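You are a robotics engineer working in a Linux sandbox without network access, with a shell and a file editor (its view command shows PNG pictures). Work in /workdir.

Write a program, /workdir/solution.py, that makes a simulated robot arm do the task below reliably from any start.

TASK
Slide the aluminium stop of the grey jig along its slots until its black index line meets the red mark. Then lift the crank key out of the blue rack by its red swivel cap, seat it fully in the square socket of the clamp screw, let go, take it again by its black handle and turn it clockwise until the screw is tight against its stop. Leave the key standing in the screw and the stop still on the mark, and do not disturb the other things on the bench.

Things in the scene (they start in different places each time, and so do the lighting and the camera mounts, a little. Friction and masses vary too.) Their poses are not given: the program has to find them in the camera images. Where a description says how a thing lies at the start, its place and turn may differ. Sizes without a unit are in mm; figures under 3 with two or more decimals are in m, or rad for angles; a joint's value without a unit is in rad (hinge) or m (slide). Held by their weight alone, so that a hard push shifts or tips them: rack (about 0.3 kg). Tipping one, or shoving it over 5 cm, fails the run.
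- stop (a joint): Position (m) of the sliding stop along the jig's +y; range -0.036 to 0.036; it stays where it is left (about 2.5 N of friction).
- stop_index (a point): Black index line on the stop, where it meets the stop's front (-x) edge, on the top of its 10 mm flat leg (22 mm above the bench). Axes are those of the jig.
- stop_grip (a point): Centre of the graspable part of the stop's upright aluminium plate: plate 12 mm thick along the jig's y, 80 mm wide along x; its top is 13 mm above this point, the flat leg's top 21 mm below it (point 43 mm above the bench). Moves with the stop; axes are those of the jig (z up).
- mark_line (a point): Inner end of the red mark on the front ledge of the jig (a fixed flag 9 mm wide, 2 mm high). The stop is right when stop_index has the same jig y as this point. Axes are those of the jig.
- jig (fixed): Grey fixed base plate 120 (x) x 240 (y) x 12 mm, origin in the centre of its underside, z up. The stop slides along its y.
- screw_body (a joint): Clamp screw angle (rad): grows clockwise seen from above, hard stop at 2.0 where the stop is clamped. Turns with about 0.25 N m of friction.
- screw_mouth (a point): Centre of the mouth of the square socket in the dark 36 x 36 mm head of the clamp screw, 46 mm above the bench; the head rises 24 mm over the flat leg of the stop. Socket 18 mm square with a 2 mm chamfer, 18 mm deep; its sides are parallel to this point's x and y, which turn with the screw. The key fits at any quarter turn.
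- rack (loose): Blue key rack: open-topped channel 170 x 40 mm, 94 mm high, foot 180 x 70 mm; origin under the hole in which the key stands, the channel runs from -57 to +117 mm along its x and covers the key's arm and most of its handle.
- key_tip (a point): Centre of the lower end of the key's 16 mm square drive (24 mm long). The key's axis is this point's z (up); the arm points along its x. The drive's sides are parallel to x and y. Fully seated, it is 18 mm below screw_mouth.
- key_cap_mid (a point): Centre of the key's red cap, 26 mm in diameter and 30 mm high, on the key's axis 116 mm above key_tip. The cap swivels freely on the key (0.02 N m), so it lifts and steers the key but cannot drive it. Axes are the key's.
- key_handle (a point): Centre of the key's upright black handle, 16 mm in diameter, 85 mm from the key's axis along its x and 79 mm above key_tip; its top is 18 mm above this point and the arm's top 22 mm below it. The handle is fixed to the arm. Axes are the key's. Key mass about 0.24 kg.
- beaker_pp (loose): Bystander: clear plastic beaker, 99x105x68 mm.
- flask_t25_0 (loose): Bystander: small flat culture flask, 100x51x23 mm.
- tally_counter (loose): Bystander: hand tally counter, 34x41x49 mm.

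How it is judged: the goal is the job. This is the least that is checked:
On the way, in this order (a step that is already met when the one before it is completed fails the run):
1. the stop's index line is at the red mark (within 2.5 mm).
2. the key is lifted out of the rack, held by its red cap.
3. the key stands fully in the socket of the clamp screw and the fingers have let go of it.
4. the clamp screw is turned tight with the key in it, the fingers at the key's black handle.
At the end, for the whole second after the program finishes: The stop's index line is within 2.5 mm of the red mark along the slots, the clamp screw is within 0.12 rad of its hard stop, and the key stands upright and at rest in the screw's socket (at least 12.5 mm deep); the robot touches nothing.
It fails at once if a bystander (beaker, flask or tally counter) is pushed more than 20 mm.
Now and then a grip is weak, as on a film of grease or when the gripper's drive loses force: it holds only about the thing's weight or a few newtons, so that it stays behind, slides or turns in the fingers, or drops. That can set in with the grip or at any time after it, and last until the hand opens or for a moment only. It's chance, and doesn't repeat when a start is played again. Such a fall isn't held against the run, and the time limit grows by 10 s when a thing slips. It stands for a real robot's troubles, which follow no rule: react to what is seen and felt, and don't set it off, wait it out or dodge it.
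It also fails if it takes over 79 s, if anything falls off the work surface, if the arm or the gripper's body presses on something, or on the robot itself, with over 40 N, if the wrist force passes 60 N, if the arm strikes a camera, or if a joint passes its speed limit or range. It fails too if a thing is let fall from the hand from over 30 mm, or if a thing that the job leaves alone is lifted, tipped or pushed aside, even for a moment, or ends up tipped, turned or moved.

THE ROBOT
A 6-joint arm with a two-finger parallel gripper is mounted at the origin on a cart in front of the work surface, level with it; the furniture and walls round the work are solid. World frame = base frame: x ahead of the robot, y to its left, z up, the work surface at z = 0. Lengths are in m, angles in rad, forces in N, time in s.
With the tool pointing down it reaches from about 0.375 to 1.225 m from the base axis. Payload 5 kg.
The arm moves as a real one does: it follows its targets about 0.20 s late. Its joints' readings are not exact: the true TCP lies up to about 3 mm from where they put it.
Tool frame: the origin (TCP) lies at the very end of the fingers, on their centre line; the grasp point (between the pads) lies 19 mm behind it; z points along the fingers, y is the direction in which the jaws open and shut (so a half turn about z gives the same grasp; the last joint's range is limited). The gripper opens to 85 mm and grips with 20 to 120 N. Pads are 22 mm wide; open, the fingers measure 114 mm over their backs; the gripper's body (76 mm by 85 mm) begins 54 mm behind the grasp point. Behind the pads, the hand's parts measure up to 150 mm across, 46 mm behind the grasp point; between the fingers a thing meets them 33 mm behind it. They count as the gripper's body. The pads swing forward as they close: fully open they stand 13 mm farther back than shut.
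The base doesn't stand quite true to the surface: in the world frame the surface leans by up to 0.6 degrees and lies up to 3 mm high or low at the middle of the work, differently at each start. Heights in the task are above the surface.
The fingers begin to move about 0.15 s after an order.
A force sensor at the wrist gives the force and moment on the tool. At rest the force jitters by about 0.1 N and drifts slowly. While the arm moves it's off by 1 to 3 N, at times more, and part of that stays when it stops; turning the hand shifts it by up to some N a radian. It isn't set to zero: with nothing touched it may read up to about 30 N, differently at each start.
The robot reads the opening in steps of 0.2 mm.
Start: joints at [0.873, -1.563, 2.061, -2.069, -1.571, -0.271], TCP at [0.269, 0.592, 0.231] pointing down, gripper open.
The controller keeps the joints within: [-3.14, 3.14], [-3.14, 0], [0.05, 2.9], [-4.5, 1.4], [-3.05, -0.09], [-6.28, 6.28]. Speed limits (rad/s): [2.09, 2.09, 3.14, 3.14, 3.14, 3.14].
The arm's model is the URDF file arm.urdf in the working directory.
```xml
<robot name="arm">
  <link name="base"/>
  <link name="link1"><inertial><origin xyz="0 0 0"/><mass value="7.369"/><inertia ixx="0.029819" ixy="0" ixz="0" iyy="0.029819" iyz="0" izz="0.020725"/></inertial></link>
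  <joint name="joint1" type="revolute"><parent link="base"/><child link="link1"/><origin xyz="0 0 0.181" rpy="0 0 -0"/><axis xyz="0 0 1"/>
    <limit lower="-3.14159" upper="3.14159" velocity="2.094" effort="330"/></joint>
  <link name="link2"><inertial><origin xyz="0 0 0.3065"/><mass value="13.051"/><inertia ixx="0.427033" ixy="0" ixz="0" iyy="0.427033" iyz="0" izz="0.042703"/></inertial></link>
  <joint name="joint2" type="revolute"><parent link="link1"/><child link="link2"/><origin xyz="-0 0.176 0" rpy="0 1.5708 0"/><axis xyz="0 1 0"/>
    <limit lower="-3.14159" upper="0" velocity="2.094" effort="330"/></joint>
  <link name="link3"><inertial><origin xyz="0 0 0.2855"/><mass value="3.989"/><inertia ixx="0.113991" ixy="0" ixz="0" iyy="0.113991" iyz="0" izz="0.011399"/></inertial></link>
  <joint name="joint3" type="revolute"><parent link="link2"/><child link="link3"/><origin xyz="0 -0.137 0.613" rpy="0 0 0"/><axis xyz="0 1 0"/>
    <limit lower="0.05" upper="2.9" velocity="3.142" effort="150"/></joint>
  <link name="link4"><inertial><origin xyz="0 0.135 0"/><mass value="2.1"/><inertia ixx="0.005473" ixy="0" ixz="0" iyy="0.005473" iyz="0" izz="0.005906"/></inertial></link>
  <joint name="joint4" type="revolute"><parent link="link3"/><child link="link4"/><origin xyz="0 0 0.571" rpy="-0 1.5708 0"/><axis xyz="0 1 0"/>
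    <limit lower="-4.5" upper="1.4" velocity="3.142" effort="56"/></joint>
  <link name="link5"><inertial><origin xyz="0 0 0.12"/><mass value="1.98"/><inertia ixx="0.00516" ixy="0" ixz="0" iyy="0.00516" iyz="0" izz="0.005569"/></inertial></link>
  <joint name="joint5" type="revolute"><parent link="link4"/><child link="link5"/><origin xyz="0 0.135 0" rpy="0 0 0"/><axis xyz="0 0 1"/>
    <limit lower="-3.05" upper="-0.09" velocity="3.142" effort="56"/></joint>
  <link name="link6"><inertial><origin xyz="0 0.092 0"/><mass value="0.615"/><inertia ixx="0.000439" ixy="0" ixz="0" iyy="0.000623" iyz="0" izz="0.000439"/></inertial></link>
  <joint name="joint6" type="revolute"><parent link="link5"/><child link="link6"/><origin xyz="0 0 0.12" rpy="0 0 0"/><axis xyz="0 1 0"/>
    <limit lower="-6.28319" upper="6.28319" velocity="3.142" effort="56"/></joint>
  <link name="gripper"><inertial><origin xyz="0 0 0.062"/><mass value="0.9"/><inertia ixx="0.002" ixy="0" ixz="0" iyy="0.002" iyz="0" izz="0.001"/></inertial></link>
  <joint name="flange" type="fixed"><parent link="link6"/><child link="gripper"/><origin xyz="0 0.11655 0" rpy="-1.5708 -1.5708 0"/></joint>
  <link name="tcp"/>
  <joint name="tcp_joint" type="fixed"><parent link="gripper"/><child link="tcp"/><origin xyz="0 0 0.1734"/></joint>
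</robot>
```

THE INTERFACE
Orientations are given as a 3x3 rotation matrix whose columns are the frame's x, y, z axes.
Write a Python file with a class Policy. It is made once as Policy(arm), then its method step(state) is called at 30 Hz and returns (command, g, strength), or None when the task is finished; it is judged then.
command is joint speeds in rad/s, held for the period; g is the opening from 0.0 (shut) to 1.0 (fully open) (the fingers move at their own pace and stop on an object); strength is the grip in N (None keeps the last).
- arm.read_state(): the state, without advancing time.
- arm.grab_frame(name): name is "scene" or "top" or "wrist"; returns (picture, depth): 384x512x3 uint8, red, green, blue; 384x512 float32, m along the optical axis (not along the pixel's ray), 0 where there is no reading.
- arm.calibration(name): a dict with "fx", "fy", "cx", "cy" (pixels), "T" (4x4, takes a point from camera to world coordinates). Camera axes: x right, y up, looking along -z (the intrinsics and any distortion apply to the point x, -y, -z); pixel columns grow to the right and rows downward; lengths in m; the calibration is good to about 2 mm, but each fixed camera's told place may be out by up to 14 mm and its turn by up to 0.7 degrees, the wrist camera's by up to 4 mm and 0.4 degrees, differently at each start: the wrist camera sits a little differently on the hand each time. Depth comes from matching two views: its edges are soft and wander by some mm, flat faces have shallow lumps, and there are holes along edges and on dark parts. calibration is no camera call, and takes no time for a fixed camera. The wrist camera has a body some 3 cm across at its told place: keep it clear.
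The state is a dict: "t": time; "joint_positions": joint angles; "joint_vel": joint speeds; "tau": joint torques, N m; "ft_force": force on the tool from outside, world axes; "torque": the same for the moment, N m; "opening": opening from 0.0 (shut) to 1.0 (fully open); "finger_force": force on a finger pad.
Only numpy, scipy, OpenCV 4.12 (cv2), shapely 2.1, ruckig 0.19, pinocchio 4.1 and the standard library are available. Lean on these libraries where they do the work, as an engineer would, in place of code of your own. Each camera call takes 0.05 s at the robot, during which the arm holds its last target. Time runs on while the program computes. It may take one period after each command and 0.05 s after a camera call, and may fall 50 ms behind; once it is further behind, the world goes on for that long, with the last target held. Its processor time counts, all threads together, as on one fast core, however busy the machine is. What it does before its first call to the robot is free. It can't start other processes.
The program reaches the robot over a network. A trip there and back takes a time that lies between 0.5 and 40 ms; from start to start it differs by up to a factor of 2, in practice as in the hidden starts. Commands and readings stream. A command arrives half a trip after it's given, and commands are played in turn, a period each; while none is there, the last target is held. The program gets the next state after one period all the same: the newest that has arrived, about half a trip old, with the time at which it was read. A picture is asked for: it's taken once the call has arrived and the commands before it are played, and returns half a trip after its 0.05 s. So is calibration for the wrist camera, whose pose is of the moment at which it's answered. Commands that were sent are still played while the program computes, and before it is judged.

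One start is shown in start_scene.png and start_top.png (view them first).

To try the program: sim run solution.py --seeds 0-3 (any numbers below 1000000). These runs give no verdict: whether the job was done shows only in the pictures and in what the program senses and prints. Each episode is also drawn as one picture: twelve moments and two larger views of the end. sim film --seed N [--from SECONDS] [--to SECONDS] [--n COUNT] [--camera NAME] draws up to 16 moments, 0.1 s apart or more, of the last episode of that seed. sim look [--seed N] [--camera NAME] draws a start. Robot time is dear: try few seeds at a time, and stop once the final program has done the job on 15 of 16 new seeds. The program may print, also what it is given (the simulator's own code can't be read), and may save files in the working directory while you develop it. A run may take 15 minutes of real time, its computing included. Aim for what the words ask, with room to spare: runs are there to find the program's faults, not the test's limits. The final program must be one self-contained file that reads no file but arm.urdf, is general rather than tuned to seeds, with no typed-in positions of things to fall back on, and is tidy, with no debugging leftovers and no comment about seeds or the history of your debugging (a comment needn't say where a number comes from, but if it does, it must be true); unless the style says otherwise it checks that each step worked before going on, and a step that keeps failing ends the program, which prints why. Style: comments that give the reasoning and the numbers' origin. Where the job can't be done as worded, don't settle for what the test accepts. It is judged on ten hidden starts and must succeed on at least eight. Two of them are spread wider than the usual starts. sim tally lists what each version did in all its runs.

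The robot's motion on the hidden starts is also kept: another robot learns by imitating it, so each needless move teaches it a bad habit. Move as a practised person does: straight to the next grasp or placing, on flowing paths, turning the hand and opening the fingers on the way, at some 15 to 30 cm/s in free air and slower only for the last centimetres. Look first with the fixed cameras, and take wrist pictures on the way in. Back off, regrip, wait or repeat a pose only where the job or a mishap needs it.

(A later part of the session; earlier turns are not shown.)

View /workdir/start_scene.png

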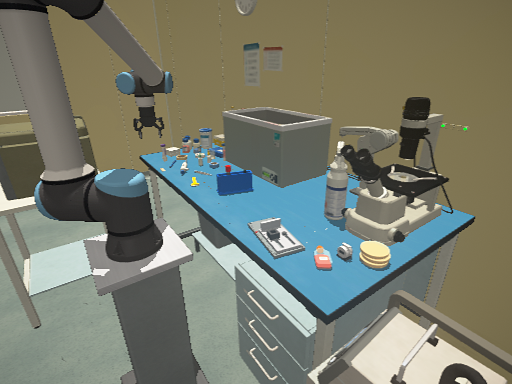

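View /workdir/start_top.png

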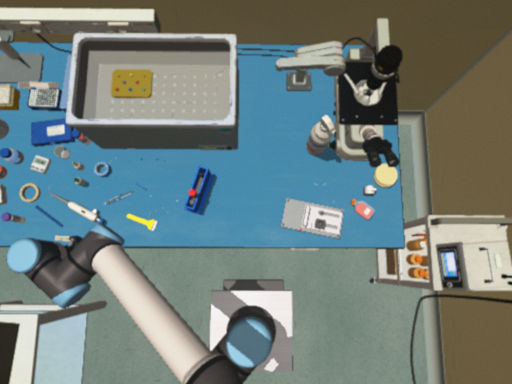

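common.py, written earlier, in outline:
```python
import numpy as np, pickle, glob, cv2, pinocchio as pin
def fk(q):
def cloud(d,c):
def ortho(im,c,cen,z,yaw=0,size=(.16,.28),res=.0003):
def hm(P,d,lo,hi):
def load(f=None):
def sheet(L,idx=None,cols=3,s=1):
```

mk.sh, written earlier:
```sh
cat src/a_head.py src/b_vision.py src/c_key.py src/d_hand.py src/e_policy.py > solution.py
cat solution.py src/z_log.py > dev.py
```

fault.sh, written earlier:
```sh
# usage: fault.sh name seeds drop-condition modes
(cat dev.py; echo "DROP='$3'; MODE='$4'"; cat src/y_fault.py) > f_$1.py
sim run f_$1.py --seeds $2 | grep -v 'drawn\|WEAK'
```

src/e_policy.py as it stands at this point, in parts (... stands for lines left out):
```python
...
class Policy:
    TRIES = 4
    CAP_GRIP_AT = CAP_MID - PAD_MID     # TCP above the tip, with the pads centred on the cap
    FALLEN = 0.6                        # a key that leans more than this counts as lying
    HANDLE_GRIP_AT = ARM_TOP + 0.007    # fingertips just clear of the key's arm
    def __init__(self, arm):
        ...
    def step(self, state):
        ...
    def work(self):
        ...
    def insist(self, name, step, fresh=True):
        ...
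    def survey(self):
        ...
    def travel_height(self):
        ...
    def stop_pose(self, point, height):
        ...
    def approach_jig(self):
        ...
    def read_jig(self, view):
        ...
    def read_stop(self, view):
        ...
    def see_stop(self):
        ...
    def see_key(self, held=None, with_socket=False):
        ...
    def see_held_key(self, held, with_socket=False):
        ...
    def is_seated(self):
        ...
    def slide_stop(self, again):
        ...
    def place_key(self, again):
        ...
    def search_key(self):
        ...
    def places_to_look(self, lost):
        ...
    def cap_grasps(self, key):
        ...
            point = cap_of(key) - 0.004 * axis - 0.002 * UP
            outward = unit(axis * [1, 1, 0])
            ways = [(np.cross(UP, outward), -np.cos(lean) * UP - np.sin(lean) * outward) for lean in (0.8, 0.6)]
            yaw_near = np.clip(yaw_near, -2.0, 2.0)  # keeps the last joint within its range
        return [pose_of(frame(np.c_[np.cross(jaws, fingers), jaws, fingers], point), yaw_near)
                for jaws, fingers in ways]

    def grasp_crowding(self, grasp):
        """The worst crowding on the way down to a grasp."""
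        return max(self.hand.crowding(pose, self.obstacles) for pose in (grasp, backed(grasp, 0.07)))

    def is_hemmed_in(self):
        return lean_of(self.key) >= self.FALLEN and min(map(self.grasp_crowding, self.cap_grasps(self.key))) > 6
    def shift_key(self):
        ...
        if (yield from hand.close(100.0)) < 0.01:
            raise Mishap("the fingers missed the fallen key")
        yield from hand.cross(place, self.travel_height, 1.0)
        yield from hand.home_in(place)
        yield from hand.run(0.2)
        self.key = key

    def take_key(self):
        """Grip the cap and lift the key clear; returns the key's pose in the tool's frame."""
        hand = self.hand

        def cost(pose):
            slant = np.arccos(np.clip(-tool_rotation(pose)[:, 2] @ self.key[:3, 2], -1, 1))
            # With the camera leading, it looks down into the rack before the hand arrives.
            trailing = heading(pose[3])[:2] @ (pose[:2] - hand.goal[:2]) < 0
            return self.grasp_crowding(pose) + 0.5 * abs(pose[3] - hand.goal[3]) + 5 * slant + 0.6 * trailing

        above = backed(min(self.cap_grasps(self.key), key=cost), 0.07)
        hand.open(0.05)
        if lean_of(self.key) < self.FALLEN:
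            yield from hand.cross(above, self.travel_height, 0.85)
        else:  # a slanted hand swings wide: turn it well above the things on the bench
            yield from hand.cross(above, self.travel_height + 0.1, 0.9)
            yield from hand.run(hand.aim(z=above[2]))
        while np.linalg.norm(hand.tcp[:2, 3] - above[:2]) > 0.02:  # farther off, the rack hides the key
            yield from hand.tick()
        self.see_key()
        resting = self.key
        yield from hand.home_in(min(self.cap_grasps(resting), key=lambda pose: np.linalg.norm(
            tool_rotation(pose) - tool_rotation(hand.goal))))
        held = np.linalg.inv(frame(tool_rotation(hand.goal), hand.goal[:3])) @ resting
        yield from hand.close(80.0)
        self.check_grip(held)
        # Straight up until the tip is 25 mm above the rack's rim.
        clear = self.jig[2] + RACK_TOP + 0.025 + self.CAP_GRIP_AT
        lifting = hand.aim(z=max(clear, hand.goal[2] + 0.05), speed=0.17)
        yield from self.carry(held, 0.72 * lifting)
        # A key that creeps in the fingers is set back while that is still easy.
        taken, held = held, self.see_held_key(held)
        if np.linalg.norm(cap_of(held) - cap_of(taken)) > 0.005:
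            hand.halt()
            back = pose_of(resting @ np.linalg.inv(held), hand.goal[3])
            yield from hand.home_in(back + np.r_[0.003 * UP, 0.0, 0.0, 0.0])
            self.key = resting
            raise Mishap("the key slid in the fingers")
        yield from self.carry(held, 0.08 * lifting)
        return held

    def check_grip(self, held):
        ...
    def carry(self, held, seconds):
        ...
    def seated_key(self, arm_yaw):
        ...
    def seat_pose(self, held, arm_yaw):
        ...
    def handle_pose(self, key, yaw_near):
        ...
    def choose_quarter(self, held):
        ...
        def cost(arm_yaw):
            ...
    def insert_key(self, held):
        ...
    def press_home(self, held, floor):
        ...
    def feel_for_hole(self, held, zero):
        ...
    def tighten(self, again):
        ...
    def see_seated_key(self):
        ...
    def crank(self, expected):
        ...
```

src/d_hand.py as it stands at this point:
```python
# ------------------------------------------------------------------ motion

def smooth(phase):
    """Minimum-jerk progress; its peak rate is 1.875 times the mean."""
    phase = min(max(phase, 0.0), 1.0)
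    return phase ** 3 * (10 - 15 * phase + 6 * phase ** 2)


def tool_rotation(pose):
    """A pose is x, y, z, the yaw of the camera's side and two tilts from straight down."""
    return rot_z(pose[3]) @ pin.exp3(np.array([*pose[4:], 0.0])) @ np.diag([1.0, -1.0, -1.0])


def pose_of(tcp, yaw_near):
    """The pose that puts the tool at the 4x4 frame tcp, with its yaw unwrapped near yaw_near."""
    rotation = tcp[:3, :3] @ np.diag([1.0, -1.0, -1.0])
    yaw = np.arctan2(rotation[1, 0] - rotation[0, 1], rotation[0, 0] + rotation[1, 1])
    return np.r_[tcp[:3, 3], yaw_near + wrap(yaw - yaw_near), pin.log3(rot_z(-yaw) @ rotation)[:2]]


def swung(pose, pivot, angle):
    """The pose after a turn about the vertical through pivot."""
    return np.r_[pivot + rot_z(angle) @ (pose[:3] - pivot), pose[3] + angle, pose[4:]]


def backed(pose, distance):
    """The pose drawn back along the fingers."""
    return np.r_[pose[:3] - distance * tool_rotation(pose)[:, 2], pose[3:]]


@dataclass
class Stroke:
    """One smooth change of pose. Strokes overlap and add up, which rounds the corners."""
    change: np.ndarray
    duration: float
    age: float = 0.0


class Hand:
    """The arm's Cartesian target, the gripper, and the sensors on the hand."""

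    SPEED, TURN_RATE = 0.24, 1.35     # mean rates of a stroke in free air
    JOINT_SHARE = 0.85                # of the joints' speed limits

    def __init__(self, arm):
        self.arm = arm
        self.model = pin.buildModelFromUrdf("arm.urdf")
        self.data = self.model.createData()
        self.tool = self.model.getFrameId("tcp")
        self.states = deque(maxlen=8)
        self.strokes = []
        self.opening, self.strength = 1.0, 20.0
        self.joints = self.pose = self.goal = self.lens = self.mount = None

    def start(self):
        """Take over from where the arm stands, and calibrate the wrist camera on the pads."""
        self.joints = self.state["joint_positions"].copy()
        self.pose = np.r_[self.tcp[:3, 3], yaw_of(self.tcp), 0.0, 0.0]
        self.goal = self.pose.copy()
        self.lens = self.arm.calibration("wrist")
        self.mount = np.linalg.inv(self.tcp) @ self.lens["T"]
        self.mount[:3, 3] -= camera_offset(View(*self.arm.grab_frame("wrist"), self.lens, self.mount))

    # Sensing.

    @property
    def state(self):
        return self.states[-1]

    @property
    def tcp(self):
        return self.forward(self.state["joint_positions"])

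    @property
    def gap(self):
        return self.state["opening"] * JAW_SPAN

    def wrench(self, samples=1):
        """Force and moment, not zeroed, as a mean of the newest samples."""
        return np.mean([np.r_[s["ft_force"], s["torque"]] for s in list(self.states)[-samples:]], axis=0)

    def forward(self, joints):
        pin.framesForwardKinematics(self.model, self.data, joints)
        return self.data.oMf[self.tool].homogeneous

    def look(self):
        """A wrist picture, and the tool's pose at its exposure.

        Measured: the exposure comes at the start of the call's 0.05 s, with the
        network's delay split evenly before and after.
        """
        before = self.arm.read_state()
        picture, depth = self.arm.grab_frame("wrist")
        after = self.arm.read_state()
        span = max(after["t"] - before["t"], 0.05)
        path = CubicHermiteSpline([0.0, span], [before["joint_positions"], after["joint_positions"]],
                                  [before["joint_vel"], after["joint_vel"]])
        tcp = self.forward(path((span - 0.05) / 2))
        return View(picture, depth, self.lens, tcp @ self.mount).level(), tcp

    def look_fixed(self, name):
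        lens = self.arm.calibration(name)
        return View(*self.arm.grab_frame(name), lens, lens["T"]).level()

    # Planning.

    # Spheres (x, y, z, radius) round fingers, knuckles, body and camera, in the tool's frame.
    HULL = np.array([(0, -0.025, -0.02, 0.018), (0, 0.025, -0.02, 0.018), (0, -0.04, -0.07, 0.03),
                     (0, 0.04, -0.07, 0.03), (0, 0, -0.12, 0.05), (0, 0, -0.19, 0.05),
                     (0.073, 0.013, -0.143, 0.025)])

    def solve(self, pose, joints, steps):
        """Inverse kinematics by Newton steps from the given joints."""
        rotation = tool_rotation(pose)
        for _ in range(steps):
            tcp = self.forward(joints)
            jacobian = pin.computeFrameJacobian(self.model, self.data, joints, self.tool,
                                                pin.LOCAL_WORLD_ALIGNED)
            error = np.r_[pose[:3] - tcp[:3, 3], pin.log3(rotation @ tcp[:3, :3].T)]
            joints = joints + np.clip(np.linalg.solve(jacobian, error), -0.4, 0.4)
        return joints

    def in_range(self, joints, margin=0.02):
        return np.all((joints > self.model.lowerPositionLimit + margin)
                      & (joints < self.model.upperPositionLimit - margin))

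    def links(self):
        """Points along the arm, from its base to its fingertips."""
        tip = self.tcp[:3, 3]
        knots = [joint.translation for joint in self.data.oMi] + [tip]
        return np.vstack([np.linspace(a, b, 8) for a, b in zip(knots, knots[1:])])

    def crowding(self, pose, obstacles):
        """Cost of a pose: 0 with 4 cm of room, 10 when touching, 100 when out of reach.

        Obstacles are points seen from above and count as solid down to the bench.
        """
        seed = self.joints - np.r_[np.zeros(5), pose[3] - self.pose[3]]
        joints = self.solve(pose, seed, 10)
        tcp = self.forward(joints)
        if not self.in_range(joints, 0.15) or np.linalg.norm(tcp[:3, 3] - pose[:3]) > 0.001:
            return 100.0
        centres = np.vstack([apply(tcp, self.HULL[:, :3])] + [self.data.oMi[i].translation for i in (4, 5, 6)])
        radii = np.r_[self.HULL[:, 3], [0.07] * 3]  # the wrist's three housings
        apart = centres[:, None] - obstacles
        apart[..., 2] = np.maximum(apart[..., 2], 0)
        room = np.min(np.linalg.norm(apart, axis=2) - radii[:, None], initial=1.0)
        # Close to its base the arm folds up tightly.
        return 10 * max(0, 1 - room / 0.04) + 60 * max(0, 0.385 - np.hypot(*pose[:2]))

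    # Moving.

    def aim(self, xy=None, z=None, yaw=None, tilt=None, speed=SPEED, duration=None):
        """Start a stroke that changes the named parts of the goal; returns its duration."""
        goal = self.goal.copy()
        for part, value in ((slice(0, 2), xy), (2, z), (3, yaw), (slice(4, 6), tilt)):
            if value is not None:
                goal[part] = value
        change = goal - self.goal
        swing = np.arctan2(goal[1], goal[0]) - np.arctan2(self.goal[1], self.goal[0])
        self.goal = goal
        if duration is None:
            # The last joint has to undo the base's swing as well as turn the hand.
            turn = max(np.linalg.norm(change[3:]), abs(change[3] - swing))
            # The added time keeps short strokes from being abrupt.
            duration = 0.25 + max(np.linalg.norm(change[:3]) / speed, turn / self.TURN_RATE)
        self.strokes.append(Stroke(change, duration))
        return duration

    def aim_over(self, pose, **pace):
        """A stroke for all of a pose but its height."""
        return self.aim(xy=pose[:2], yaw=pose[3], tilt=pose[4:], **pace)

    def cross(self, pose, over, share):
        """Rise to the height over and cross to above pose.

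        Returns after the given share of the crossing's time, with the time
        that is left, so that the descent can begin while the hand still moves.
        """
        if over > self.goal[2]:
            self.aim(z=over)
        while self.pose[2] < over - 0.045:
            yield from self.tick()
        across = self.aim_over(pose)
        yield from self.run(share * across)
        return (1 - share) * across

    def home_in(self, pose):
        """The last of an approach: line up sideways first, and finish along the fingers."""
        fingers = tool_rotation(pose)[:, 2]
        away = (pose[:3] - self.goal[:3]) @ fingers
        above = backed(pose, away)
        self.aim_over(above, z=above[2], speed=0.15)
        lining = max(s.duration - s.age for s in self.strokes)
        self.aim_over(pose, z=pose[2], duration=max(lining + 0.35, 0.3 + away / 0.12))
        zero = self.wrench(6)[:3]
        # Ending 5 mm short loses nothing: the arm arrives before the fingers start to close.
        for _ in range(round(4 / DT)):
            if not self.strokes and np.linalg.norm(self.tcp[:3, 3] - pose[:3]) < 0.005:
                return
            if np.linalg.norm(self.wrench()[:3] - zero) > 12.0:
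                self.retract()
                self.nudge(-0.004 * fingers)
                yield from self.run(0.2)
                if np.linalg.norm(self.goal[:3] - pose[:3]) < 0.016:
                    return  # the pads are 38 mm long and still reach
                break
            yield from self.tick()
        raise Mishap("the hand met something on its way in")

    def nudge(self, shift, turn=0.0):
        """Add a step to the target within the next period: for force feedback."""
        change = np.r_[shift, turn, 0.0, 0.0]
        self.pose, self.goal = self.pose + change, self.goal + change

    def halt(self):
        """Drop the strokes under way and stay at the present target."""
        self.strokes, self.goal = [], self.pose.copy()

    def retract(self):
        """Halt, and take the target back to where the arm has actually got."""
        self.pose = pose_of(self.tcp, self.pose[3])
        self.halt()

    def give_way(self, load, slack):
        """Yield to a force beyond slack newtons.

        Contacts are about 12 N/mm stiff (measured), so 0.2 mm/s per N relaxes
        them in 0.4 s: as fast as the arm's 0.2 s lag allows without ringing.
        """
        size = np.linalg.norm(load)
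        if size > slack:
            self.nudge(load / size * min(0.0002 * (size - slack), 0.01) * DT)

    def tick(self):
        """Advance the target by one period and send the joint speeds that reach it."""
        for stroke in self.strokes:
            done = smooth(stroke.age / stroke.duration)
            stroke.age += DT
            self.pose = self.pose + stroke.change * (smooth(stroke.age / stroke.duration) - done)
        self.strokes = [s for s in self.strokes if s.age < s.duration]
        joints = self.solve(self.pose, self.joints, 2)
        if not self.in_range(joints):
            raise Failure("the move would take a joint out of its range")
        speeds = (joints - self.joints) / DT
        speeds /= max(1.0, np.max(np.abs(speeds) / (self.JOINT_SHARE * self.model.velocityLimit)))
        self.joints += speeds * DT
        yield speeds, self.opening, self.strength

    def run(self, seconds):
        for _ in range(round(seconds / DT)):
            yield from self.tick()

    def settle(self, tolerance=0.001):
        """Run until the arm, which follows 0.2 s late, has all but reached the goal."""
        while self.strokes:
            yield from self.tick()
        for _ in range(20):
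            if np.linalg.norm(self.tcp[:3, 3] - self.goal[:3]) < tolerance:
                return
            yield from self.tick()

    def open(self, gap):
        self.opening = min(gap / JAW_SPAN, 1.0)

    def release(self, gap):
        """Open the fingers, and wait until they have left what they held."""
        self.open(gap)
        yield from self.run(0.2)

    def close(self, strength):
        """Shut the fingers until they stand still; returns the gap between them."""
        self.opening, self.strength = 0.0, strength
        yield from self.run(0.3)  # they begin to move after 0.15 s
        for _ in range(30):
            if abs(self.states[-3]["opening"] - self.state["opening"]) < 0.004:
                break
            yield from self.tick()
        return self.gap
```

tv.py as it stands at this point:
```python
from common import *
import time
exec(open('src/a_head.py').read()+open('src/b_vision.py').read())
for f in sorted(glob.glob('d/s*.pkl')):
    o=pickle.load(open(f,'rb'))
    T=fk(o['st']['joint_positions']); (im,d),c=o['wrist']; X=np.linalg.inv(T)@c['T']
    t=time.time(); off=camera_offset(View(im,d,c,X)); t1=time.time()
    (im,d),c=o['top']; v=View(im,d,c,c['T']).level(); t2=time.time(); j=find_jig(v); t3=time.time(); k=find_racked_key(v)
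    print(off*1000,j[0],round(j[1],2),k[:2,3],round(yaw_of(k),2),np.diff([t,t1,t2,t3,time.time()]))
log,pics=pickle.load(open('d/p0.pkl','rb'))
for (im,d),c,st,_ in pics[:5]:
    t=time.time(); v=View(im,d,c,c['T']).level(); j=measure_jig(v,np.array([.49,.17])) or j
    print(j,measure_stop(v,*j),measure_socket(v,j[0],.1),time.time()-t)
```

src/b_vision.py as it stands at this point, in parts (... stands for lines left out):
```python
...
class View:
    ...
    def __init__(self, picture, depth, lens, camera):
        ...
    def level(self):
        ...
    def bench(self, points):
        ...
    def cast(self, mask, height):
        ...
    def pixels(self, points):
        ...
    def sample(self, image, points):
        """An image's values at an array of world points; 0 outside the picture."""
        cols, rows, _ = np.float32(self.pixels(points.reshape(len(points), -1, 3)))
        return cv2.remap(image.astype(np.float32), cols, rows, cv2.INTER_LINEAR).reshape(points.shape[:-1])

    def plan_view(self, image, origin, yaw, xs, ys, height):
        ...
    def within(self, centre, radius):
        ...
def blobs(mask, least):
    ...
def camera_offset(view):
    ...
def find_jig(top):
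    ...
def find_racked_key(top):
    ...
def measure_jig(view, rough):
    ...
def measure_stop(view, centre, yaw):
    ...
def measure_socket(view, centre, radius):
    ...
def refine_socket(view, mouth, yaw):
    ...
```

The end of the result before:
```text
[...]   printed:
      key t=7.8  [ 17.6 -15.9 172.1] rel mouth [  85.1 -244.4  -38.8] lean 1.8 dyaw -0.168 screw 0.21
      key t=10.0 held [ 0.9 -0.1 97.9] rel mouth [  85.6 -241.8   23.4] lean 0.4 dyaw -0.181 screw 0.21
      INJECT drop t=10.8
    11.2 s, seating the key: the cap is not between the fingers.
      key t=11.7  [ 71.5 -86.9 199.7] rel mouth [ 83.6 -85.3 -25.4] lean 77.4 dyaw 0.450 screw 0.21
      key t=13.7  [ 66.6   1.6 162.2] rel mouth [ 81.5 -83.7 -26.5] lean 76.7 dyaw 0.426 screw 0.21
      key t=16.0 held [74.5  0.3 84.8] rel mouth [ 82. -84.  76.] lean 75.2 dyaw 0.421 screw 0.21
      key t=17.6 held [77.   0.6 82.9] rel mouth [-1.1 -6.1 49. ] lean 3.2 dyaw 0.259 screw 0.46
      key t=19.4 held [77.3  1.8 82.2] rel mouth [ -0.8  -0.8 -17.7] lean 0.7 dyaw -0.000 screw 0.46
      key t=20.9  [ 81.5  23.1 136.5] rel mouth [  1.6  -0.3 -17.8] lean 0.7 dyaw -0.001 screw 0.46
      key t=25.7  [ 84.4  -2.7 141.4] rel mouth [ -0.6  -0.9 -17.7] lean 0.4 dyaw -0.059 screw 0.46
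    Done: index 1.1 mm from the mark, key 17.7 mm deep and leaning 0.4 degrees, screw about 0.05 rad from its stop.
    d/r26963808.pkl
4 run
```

```bash
cd /workdir; cat >> common.py <<'E'
def peak(L,a=.5,b=.5):
    F=np.array([s['ft_force'] for s,*_ in L['log']]); k=np.linalg.norm(F-F[0],axis=1).argmax(); t=L['log'][k][0]['t']; trace(L,t-a,t+b,2); print()
E
python3 -c "
from common import *
A=load('d/r26964777.pkl'); peak(A,.7); B=load('d/r26963808.pkl'); peak(B,.7)
A['views']=[v for v in A['views']+B['views'] if 11<v[3]<18]; sheet(A,None,4)"; sim film --seed 24 --from 28.6 --to 30.1 --n 4 --camera wrist;  cp $(ls -t pics/*.png | head -1) m2.png
```

View /workdir/m.png

View /workdir/m2.png

```text
15.28 [555.3 201.1  59.7] [ -8.  -14.8 -24.4] 4.235 [ 0.7 -3.5  0.6] [ 1.13 -0.53  0.01] 49.9 0
15.34 [553.  196.6  52.4] [ -7.5 -13.9 -22.7] 4.235 [-0.  -3.3  0.4] [ 1.11 -0.52  0.  ] 49.9 0
15.41 [550.6 192.3  45.2] [ -6.3 -11.8 -19.3] 4.235 [ 0.5 -4.1  0.5] [ 1.12 -0.54 -0.  ] 49.9 0
15.47 [548.5 188.3  38.6] [ -4.8  -9.1 -14.8] 4.235 [ 1.1 -4.   0.1] [ 1.11 -0.51 -0.01] 49.9 0
15.54 [546.7 185.   33.2] [ -3.2  -6.2 -10. ] 4.235 [ 0.7 -4.  -0.5] [ 1.11 -0.52  0.01] 49.9 0
15.61 [545.4 182.5  29.2] [-1.9 -3.7 -6. ] 4.235 [ 0.7 -4.3 -0.4] [ 1.1  -0.53  0.  ] 49.9 0
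15.68 [544.5 180.9  26.6] [-1.  -2.1 -3.4] 4.235 [ 0.9 -3.8  0. ] [ 1.12 -0.5  -0.01] 49.9 0
15.74 [544.  180.   25.1] [-0.5 -1.1 -1.8] 4.235 [ 0.6 -3.5 -0.1] [ 1.11 -0.53  0.  ] 49.9 0
15.81 [543.7 179.4  24.2] [-0.3 -0.6 -1. ] 4.235 [ 0.3 -3.6  0.1] [ 1.11 -0.53  0.02] 49.9 0
15.88 [543.6 179.2  23.7] [-0.1 -0.3 -0.5] 4.235 [-6.   1.   8.7] [ 1.12  1.88 -1.26] 44.2 4
15.94 [542.1 179.   23.4] [ 1.3 -0.2 -0.2] 4.235 [-37.4   2.9  42. ] [-2.8  12.63 -5.42] 34.8 21
16.01 [541.7 178.9  23.2] [ 1.7 -0.1 -0. ] 4.235 [ 3.1 -5.6  2.2] [ 0.59 -0.6   0.18] 24.8 23
16.07 [543.3 178.9  23.4] [ 0.2 -0.1 -0.2] 4.235 [ 0.5 -3.5  1.4] [ 0.95 -0.38 -0.04] 22.7 78
16.14 [543.4 178.9  23.3] [ 0.  -0.1  0.1] 4.235 [ 0.2 -3.   1.7] [ 0.98 -0.29 -0.13] 22.7 78
16.21 [543.5 178.9  23.3] [-0.  -0.   1.4] 4.235 [ 0.1 -2.8  1.8] [ 0.99 -0.28 -0.12] 22.7 78
16.27 [543.5 178.8  23.4] [-0.  -0.   4.4] 4.235 [ 0.3 -3.1  0.6] [ 1.08 -0.4  -0.08] 22.7 78
16.34 [543.4 178.8  24. ] [0.1 0.  9.2] 4.235 [ 0.2 -3.4 -1.1] [ 1.23 -0.58  0.02] 22.7 78
16.41 [543.3 178.8  25.7] [ 0.2  0.  15.6] 4.235 [ 0.4 -3.5 -3. ] [ 1.67 -0.81  0.  ] 22.7 79

14.28 [575.1 162.3  82.5] [  5.1 -15.4 -24.1] 5.056 [ 2.8 -0.9 -2.3] [1.01 0.26 0.  ] 49.9 0
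14.34 [576.6 158.   75.7] [  5.1 -15.5 -24.1] 5.056 [ 2.9 -1.4 -2.4] [ 1.01  0.26 -0.01] 49.9 0
14.41 [578.3 153.4  68.4] [  4.8 -14.3 -22.2] 5.056 [ 2.9 -1.6 -1.7] [1.01 0.26 0.01] 49.9 0
14.47 [579.8 148.9  61.3] [  4.  -12.1 -18.6] 5.056 [ 2.1 -1.8 -1.9] [ 1.02  0.26 -0.  ] 49.9 0
14.54 [581.2 144.8  54.9] [  3.   -9.1 -13.9] 5.056 [ 2.5 -2.1 -2.6] [ 1.    0.26 -0.01] 49.9 0
14.61 [582.3 141.5  49.8] [ 2.  -6.  -9.2] 5.056 [ 2.5 -1.7 -2.8] [1.02 0.24 0.02] 49.9 0
14.68 [583. 139.  46.] [ 1.3 -3.6 -5.4] 5.056 [ 2.2 -2.2 -2.6] [ 1.01  0.25 -0.01] 49.9 0
14.74 [583.7 137.6  43.8] [ 0.6 -2.1 -3.1] 5.056 [-4.8 11.9 17.1] [ 1.19  1.56 -0.8 ] 49.9 10
14.81 [584.7 136.9  43.1] [-0.3 -1.4 -2.5] 5.056 [-6.  10.2 26.7] [-0.65  1.51 -0.97] 49.9 14
14.88 [585.2 136.4  42.9] [-0.9 -0.9 -2.3] 5.056 [-11.8   6.   32.6] [-2.55  2.92 -2.14] 48.8 17
14.94 [584.5 135.6  42.3] [-0.2 -0.1 -1.7] 5.056 [-9.3  6.2 32.6] [-2.35  2.16 -1.7 ] 39.6 13
15.01 [584.6 135.8  41.6] [-0.3 -0.3 -1. ] 5.056 [ 2.2 -2.2 -2.8] [ 1.03  0.29 -0.  ] 29.4 0
15.07 [584.6 135.6  41.2] [-0.3 -0.1 -0.6] 5.056 [ 2.7 -0.5  4.8] [ 0.27 -0.12  0.07] 22.9 78
15.14 [584.8 135.6  41.2] [-0.5 -0.1 -0.5] 5.056 [ 2.4 -1.5  4.7] [ 0.05 -0.1   0.03] 22.9 78
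15.21 [584.8 135.5  41.2] [-0.5 -0.   0.2] 5.056 [ 2.2 -1.4  5. ] [-0.   -0.08  0.  ] 22.9 78
15.28 [584.8 135.5  41.2] [-0.5 -0.   2.6] 5.056 [ 3.  -1.8  3.5] [ 0.13 -0.2   0.1 ] 22.9 78
15.34 [584.6 135.5  41.4] [-0.3 -0.   7.2] 5.056 [ 3.2 -2.3 -2. ] [0.8  0.06 0.1 ] 22.9 78
15.41 [584.3 135.5  42.4] [ 0.   0.  13.8] 5.056 [ 2.4 -2.2 -4.6] [1.28 0.36 0.  ] 22.9 78

picture: /workdir/pics/part_1_24.png
```

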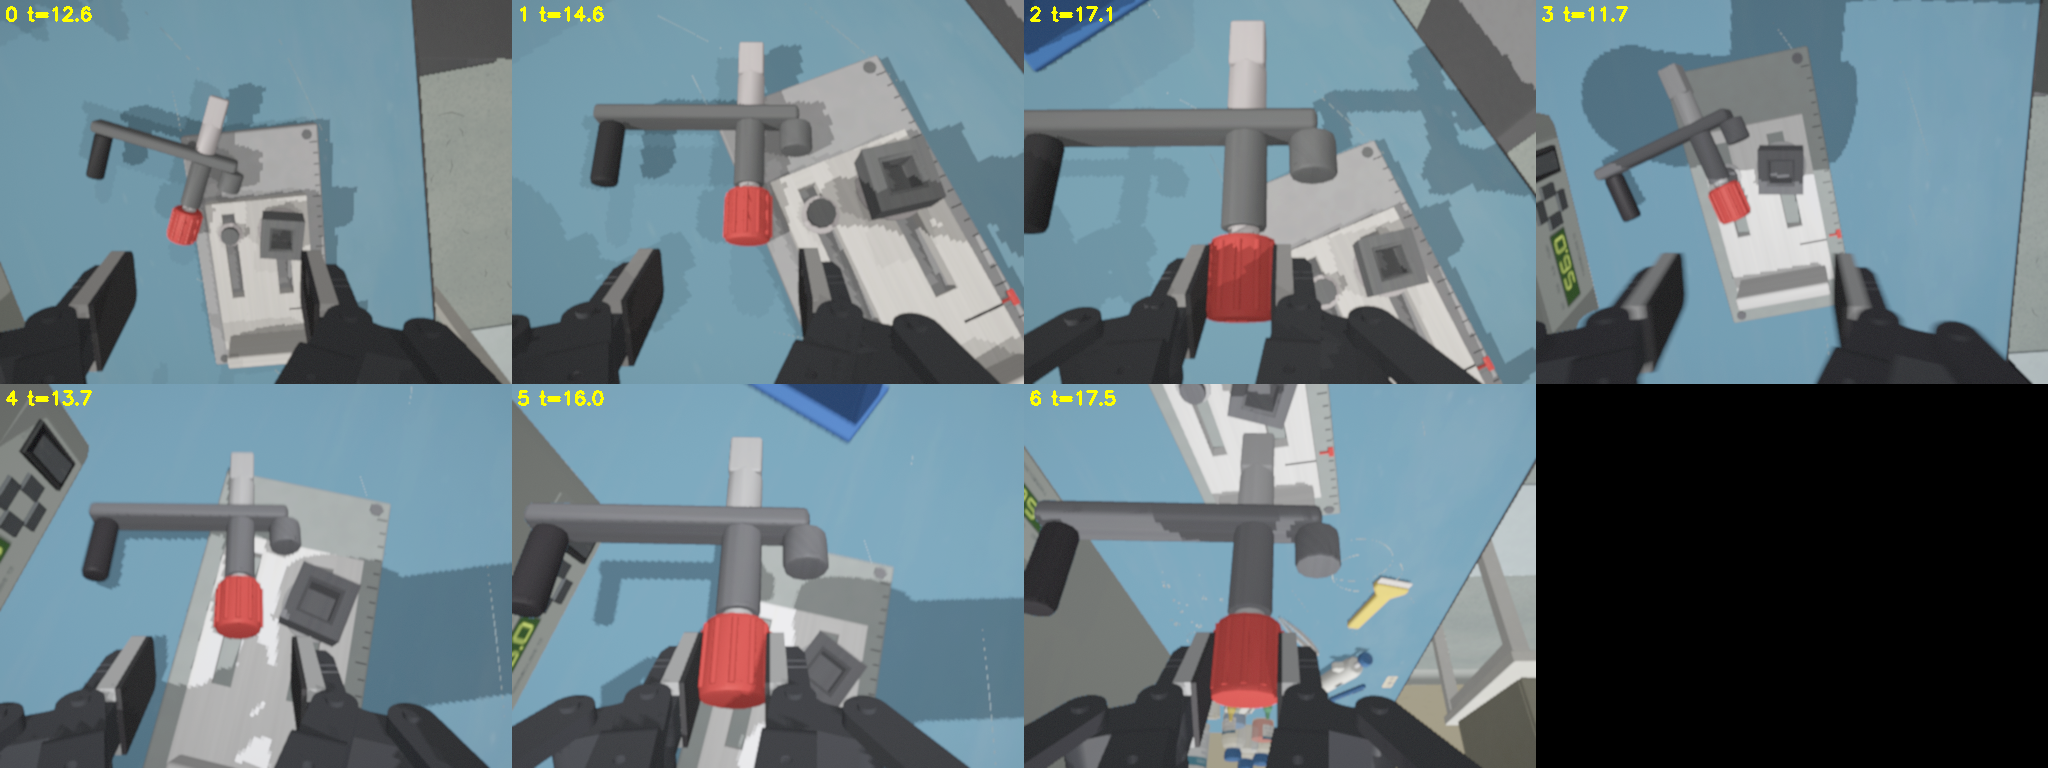

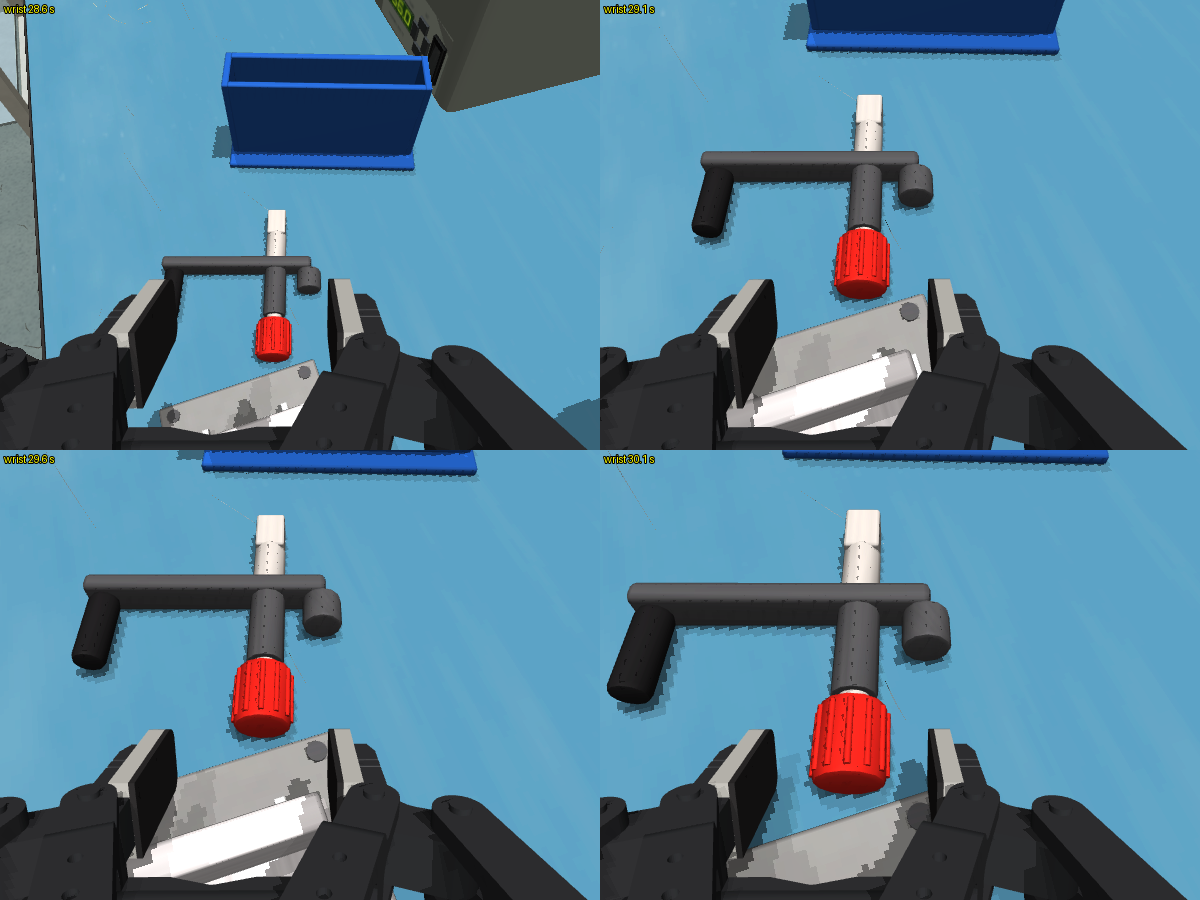

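```bash
cd /workdir; python3 - <<'E'
s=open('src/e_policy.py').read()
def rep(a,b,cnt=1):
    global s
    assert s.count(a)>=1,a
    s=s.replace(a,b)
a=s.index("    def grasp_crowding("); b=s.index("    def take_key(")
s=s[:a]+'''    def jig_points(self):
        """The jig as obstacle points: a slab as high as the stop's leg, the plate and the head."""
        x, y = (grid.ravel() for grid in np.mgrid[-0.06:0.061:0.01, -0.12:0.121:0.01])
        points = self.jig + np.c_[x, y, np.full_like(x, LEG_TOP)] @ rot_z(self.jig_yaw).T
        points[np.abs((points - self.plate) @ heading(self.jig_yaw + QUARTER)) < 0.011, 2] = self.plate[2]
        points[np.linalg.norm((points - self.mouth)[:, :2], axis=1) < 0.026, 2] = self.mouth[2]
        return points

    def grasp_crowding(self, grasp):
        """The worst crowding on the way down to a grasp."""
        things = np.vstack([self.obstacles, self.jig_points()])
        things = things[np.linalg.norm(things[:, :2] - grasp[:2], axis=1) < 0.5]
        return max(self.hand.crowding(pose, things) for pose in (grasp, backed(grasp, 0.07)))

    def is_hemmed_in(self):
        """Whether the key lies where a slanted hand would have less than 12 mm of room."""
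        return (lean_of(self.key) >= self.FALLEN
                and min(map(self.grasp_crowding, self.cap_grasps(self.key))) > 7)

    def shift_key(self):
        """Pick a fallen key up from above and lay it down where its cap can be reached."""
        hand, slab, options = self.hand, self.jig_points(), []
        # Its drive, its cap and its arm: where, which way the part runs, and how wide it is.
        for spot, runs, width in (((0, 0, 0.022), 2, 0.016), ((0, 0, CAP_MID), 2, 2 * CAP_RADIUS),
                                  ((0.05, 0, 0.051), 0, 0.012)):
            point = apply(self.key, np.array(spot)) - 0.005 * UP
            if np.linalg.norm((slab - point)[:, :2], axis=1).min() < 0.035:
                point[2] = max(point[2], self.jig[2] + LEG_TOP + 0.002)
                if point[2] > apply(self.key, np.array(spot))[2]:
                    continue  # the jig keeps the fingertips from getting round this part
            for side in (1, -1):
                jaws = side * unit(np.cross(UP, self.key[:3, runs]))
                pose = pose_of(frame(np.c_[np.cross(jaws, -UP), jaws, -UP], point), np.clip(hand.goal[3], -2, 2))
                options.append((self.grasp_crowding(pose) + 0.5 * abs(pose[3] - hand.goal[3]), width, pose))
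        cost, width, grasp = min(options, key=lambda option: option[0], default=(np.inf, None, None))
        if cost > 15:
            raise Failure("the key has fallen where the fingers cannot reach it")
        place, key = self.free_place(grasp)
        hand.open(width + 0.016)
        yield from hand.cross(grasp, self.travel_height, 0.8)
        yield from hand.home_in(grasp)
        if (yield from hand.close(100.0)) < 0.008:
            raise Mishap("the fingers missed the fallen key")
        yield from hand.cross(place, self.travel_height, 1.0)
        yield from hand.home_in(place)
        yield from hand.run(0.2)
        self.key = key

    def free_place(self, grasp):
        """Poses of hand and key after the least move that lays the key on bare, open bench."""
        top = self.top
        bare = cv2.medianBlur(np.uint8(top.blue & ~top.rack_blue & (top.height < 0.025)), 3)
        room = cv2.distanceTransform(bare, cv2.DIST_L2, 3) * top.depth / top.lens["fx"]
        fall = self.jig[2] + 0.011 - apply(self.key, KEY_SKELETON)[:, 2].min()
        steps = np.arange(-0.21, 0.22, 0.035)
        moves = product(np.radians(np.arange(-180, 181, 45)), steps, steps)
        for turn, *shift in sorted(moves, key=lambda move: 0.04 * abs(move[0]) + np.hypot(*move[1:])):
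            place = grasp + np.r_[shift, fall, turn, 0.0, 0.0]
            key = frame(rot_z(turn), place[:3] - rot_z(turn) @ grasp[:3]) @ self.key
            footprint = apply(key, KEY_SKELETON) * [1, 1, 0] - self.top_error
            if (top.sample(room, footprint).min() > 0.03 and self.grasp_crowding(self.cap_grasps(key)[0]) < 2
                    and self.grasp_crowding(place) < 2):
                return place, key
        raise Failure("there is no free place to lay the fallen key")

'''+s[b:]
open('src/e_policy.py','w').write(s)
s=open('src/d_hand.py').read()
rep("[(0, -0.025, -0.02, 0.018), (0, 0.025, -0.02, 0.018), (0, -0.04, -0.07, 0.03),","[(0, -0.028, -0.014, 0.014), (0, 0.028, -0.014, 0.014), (0, -0.04, -0.07, 0.03),")
open('src/d_hand.py','w').write(s)
s=open('src/b_vision.py').read()
rep('''        cols, rows, _ = np.float32(self.pixels(points.reshape(len(points), -1, 3)))
        return cv2.remap(image.astype(np.float32),''','''        cols, rows, _ = np.float32(self.pixels(points.reshape(len(points), -1, 3)))
        return cv2.remap(np.asarray(image, np.float32),''')
open('src/b_vision.py','w').write(s)
s=open('src/e_policy.py').read()
rep('* top.depth / top.lens["fx"]','* top.depth / np.float32(top.lens["fx"])')
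open('src/e_policy.py','w').write(s)
E
sh mk.sh;  sh fault.sh b 24-26 'share>.25' '' | grep -v 'stop t='; sh fault.sh c 27-28 'share>.9' '' ;  sh fault.sh d 29-30 'p[2]>f["p"][2]+.05' ''| grep -v 'stop t='
```

```text
seed 24: ran (45.82 s, 0.32 s of it while the program computed)
  peaks (forces smoothed over 0.04 s; joint_speed as a share of its limit): {'wrist_N': 20.22, 'joint_speed': 0.82}
  printed:
      key t=9.4  [ 25.    8.6 169.6] rel mouth [129.9 367.9 -35.7] lean 0.2 dyaw -0.098 screw 0.23
      key t=11.5 held [ 1.9 -0.6 97.4] rel mouth [130.2 369.6  19. ] lean 0.9 dyaw -0.112 screw 0.23
      INJECT drop t=12.4
    12.9 s, seating the key: the cap is not between the fingers.
      key t=15.2  [-67.5 -79.5 219.7] rel mouth [ 65.1 193.5 -35.7] lean 86.9 dyaw 0.717 screw 0.23
      key t=23.9  [-115.3   -1.7  208.9] rel mouth [221.   74.9 -36.6] lean 87.1 dyaw 0.716 screw 0.23
      key t=27.7  [ 66.3  -2.1 158.7] rel mouth [222.2  77.6 -34.3] lean 87.3 dyaw 0.721 screw 0.23
      key t=30.1 held [74.   0.2 84.3] rel mouth [223.1  77.3  95.3] lean 86.5 dyaw 0.717 screw 0.23
      key t=31.9 held [75.5  0.1 83.1] rel mouth [ 1.6 -3.  49.4] lean 2.3 dyaw 0.011 screw 0.23
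      key t=33.7 held [75.1  0.8 83. ] rel mouth [ -0.4  -0.6 -17.2] lean 0.3 dyaw 0.000 screw 0.23
      key t=39.5  [ 49.1 -48.9 149.9] rel mouth [ -0.5  -0.6 -17. ] lean 0.1 dyaw 0.002 screw 0.23
      key t=44.4  [ 85.1  -1.4 141.5] rel mouth [ -0.2   0.8 -16.8] lean 1.1 dyaw -0.280 screw 0.23
    Done: index 0.7 mm from the mark, key 16.8 mm deep and leaning 1.1 degrees, screw about 0.06 rad from its stop.
    d/r27070821.pkl
seed 25: ran (14.42 s, 0.51 s of it while the program computed)
  peaks (forces smoothed over 0.04 s; joint_speed as a share of its limit): {'wrist_N': 9.49, 'joint_speed': 0.72}
  printed:
      key t=8.1  [ 25.    5.5 172.1] rel mouth [  65.3 -337.1  -37.5] lean 1.4 dyaw 0.481 screw 0.16
      key t=10.2 held [ 1.2  0.5 97.7] rel mouth [  65.5 -335.9   23.2] lean 0.6 dyaw 0.472 screw 0.16
      INJECT drop t=11.1
    11.6 s, seating the key: the cap is not between the fingers.
      key t=12.6  [ 47.5 -19.3 208.2] rel mouth [  33.3 -125.9  -25.1] lean 87.4 dyaw -0.207 screw 0.16
    Stopped: there is no free place to lay the fallen key.
    d/r27041716.pkl
seed 26: ran (17.52 s, 0.23 s of it while the program computed)
  peaks (forces smoothed over 0.04 s; joint_speed as a share of its limit): {'wrist_N': 54.18, 'joint_speed': 0.72}
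  printed:
      key t=7.8  [ 17.5 -15.7 172. ] rel mouth [  85.  -244.9  -38.8] lean 1.6 dyaw -0.164 screw 0.21
      key t=10.0 held [ 0.6 -0.2 97.9] rel mouth [  85.7 -242.3   23.4] lean 0.2 dyaw -0.177 screw 0.21
      INJECT drop t=10.8
    11.2 s, seating the key: the cap is not between the fingers.
      key t=11.7  [ 80.3 -93.7 201.3] rel mouth [ 89.1 -96.2 -26.7] lean 81.4 dyaw 0.320 screw 0.21
    14.9 s, seating the key: the fingers missed the fallen key.
      key t=16.2  [123.8 -23.  198.7] rel mouth [ 114.5 -100.5  -26.8] lean 88.0 dyaw 0.323 screw 0.21
    Stopped: the key has fallen where the fingers cannot reach it.
    d/r27045109.pkl
3 run
seed 27: ran (21.09 s, 0.12 s of it while the program computed)
  peaks (forces smoothed over 0.04 s; joint_speed as a share of its limit): {'wrist_N': 10.48, 'joint_speed': 0.65}
  printed:
      stop t=2.9 True ('42.0', 'plate y 31', array([ 488.7, -148.1,    1.5]), '-0.106')
      stop t=3.7 True ('41.7', 'plate y 30', array([ 488.1, -148.1,    2. ]), '-0.108')
      stop t=6.3 True ('-0.1', 'plate y 72', array([ 488.1, -148.1,    2. ]), '-0.108')
      stop t=7.0 True ('-0.7', 'plate y 73', array([ 488.1, -148.1,    2. ]), '-0.108')
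      key t=8.6  [ 20.2   2.4 171.7] rel mouth [  7.2 239.4 -38.1] lean 1.6 dyaw 0.334 screw 0.47
      key t=10.8 held [ 1.8  0.9 97.6] rel mouth [  7.2 238.2  22.5] lean 0.7 dyaw 0.336 screw 0.47
      INJECT drop t=12.1
      key t=12.2 held [ 1.7  0.6 97.4] rel mouth [-0.6  7.  63.4] lean 0.2 dyaw 0.008 screw 0.47
    12.5 s, seating the key: the cap is not between the fingers.
      key t=13.3  [  3.1  -0.9 184.5] rel mouth [ -0.2   1.4 -16.4] lean 6.6 dyaw -0.004 screw 0.47
      key t=14.4  [ 58.5 -28.1 200.3] rel mouth [ -0.2   2.4 -16.3] lean 6.9 dyaw 0.001 screw 0.47
      key t=19.7  [ 92.1  -3.7 141.1] rel mouth [  0.3   0.4 -17.1] lean 0.9 dyaw -0.012 screw 0.47
    Done: index 0.7 mm from the mark, key 17.1 mm deep and leaning 0.9 degrees, screw about 0.08 rad from its stop.
    d/r27097819.pkl
seed 28: ran (19.87 s, 0.12 s of it while the program computed)
  peaks (forces smoothed over 0.04 s; joint_speed as a share of its limit): {'wrist_N': 9.09, 'joint_speed': 0.71}
  printed:
      stop t=1.8 True ('35.0', 'plate y 35', array([469. , 199.1,   4.3]), '-0.289')
      stop t=2.4 True ('34.8', 'plate y 34', array([470.2, 197.3,   4.2]), '-0.286')
      stop t=4.9 True ('0.3', 'plate y 68', array([470.2, 197.3,   4.2]), '-0.286')
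      stop t=5.6 True ('-0.3', 'plate y 70', array([470.2, 197.3,   4.2]), '-0.286')
      key t=7.4  [-14.2  -5.6 173.2] rel mouth [  45.3 -254.5  -41.1] lean 1.2 dyaw -0.558 screw 0.38
      key t=9.5 held [ 0.1  0.6 97.9] rel mouth [  46.1 -256.9   19.4] lean 0.5 dyaw -0.554 screw 0.38
      INJECT drop t=10.9
      key t=11.1 held [  0.    1.3 104.8] rel mouth [ 0.2 -2.7 53.4] lean 0.4 dyaw -0.002 screw 0.38
    11.4 s, seating the key: the cap is not between the fingers.
      key t=12.1  [  1.7   1.5 182.9] rel mouth [ -1.2   0.7 -17.8] lean 0.4 dyaw -0.006 screw 0.38
      key t=13.2  [ 55.7 -25.3 200.5] rel mouth [ -2.3   0.2 -17.8] lean 0.2 dyaw -0.012 screw 0.38
      key t=18.5  [ 84.7  -2.6 141.6] rel mouth [  0.6   0.3 -17.8] lean 0.3 dyaw -0.135 screw 0.38
    Done: index 0.3 mm from the mark, key 17.8 mm deep and leaning 0.3 degrees, screw about 0.05 rad from its stop.
    d/r27097541.pkl
2 run
seed 29: ran (31.01 s, 0.12 s of it while the program computed)
  peaks (forces smoothed over 0.04 s; joint_speed as a share of its limit): {'wrist_N': 36.4, 'joint_speed': 0.69}
  printed:
    5.4 s, setting the stop: the stop does not slide.
      key t=12.9  [ 32.4   5.2 168.5] rel mouth [ -34.  -426.9  -34.4] lean 2.5 dyaw 0.070 screw 0.01
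      key t=15.0 held [ 2.5 -0.5 97.9] rel mouth [ -33.5 -424.6   21.3] lean 1.1 dyaw 0.061 screw 0.01
      INJECT drop t=15.0
    15.5 s, seating the key: the cap is not between the fingers.
      key t=16.0  [ 18.6  -0.5 212. ] rel mouth [ -34.8 -425.7  -34.2] lean 4.1 dyaw 0.047 screw 0.01
      key t=16.3  [ 12.9  -1.6 217.8] rel mouth [ -34.6 -425.7  -34.3] lean 4.0 dyaw 0.053 screw 0.01
      key t=18.8 held [-0.5 -0.2 98.2] rel mouth [ -34.3 -425.4   20. ] lean 3.9 dyaw 0.062 screw 0.01
      key t=21.0 held [-0.4 -0.4 98.1] rel mouth [-1.2 -2.3 51.2] lean 0.2 dyaw 0.021 screw 0.02
      key t=22.9 held [ 0.8 -0.6 98. ] rel mouth [ -0.9   0.  -17.8] lean 0.5 dyaw -0.003 screw 0.02
      key t=24.4  [ 54.   26.5 150.7] rel mouth [  0.5  -0.7 -17.8] lean 0.7 dyaw -0.014 screw 0.02
      key t=29.6  [ 84.7  -1.8 141.7] rel mouth [ -0.3   1.4 -17.8] lean 0.9 dyaw -0.513 screw 0.02
    Done: index 0.5 mm from the mark, key 17.8 mm deep and leaning 0.9 degrees, screw about 0.03 rad from its stop.
    d/r27132514.pkl
seed 30: ran (26.29 s, 0.12 s of it while the program computed)
  peaks (forces smoothed over 0.04 s; joint_speed as a share of its limit): {'wrist_N': 21.04, 'joint_speed': 0.69}
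  printed:
      key t=8.6  [ 19.7  -1.9 172.1] rel mouth [-136.  -312.5  -37.1] lean 1.8 dyaw -0.065 screw 0.30
      INJECT drop t=10.7
      key t=10.8 held [ 1.8 -0.9 97.7] rel mouth [-135.9 -311.    23.5] lean 1.0 dyaw -0.063 screw 0.30
    11.2 s, seating the key: the cap is not between the fingers.
      key t=11.7  [ 15.7  -0.9 215.7] rel mouth [-136.5 -312.7  -36.9] lean 2.1 dyaw -0.066 screw 0.30
      key t=12.0  [ 12.6   0.6 221.4] rel mouth [-136.8 -313.5  -36.9] lean 2.3 dyaw -0.062 screw 0.30
      key t=14.6 held [ 0.6  1.9 97.9] rel mouth [-134.5 -311.5   25.4] lean 1.2 dyaw -0.063 screw 0.30
      key t=16.6 held [ 0.5  1.5 98. ] rel mouth [-2.5 -2.6 54.3] lean 0.2 dyaw 0.021 screw 0.31
      key t=18.4 held [ 1.8  1.3 97.9] rel mouth [ -1.1   0.1 -17.5] lean 0.6 dyaw 0.003 screw 0.31
      key t=19.9  [ 55.4  28.8 150.1] rel mouth [  0.6   1.3 -17.5] lean 0.1 dyaw -0.011 screw 0.31
      key t=24.9  [ 85.4  -1.6 140.9] rel mouth [  1.5  -0.  -17.4] lean 1.4 dyaw -0.202 screw 0.31
    Done: index 0.4 mm from the mark, key 17.4 mm deep and leaning 1.4 degrees, screw about 0.05 rad from its stop.
    d/r27128698.pkl
2 run
```

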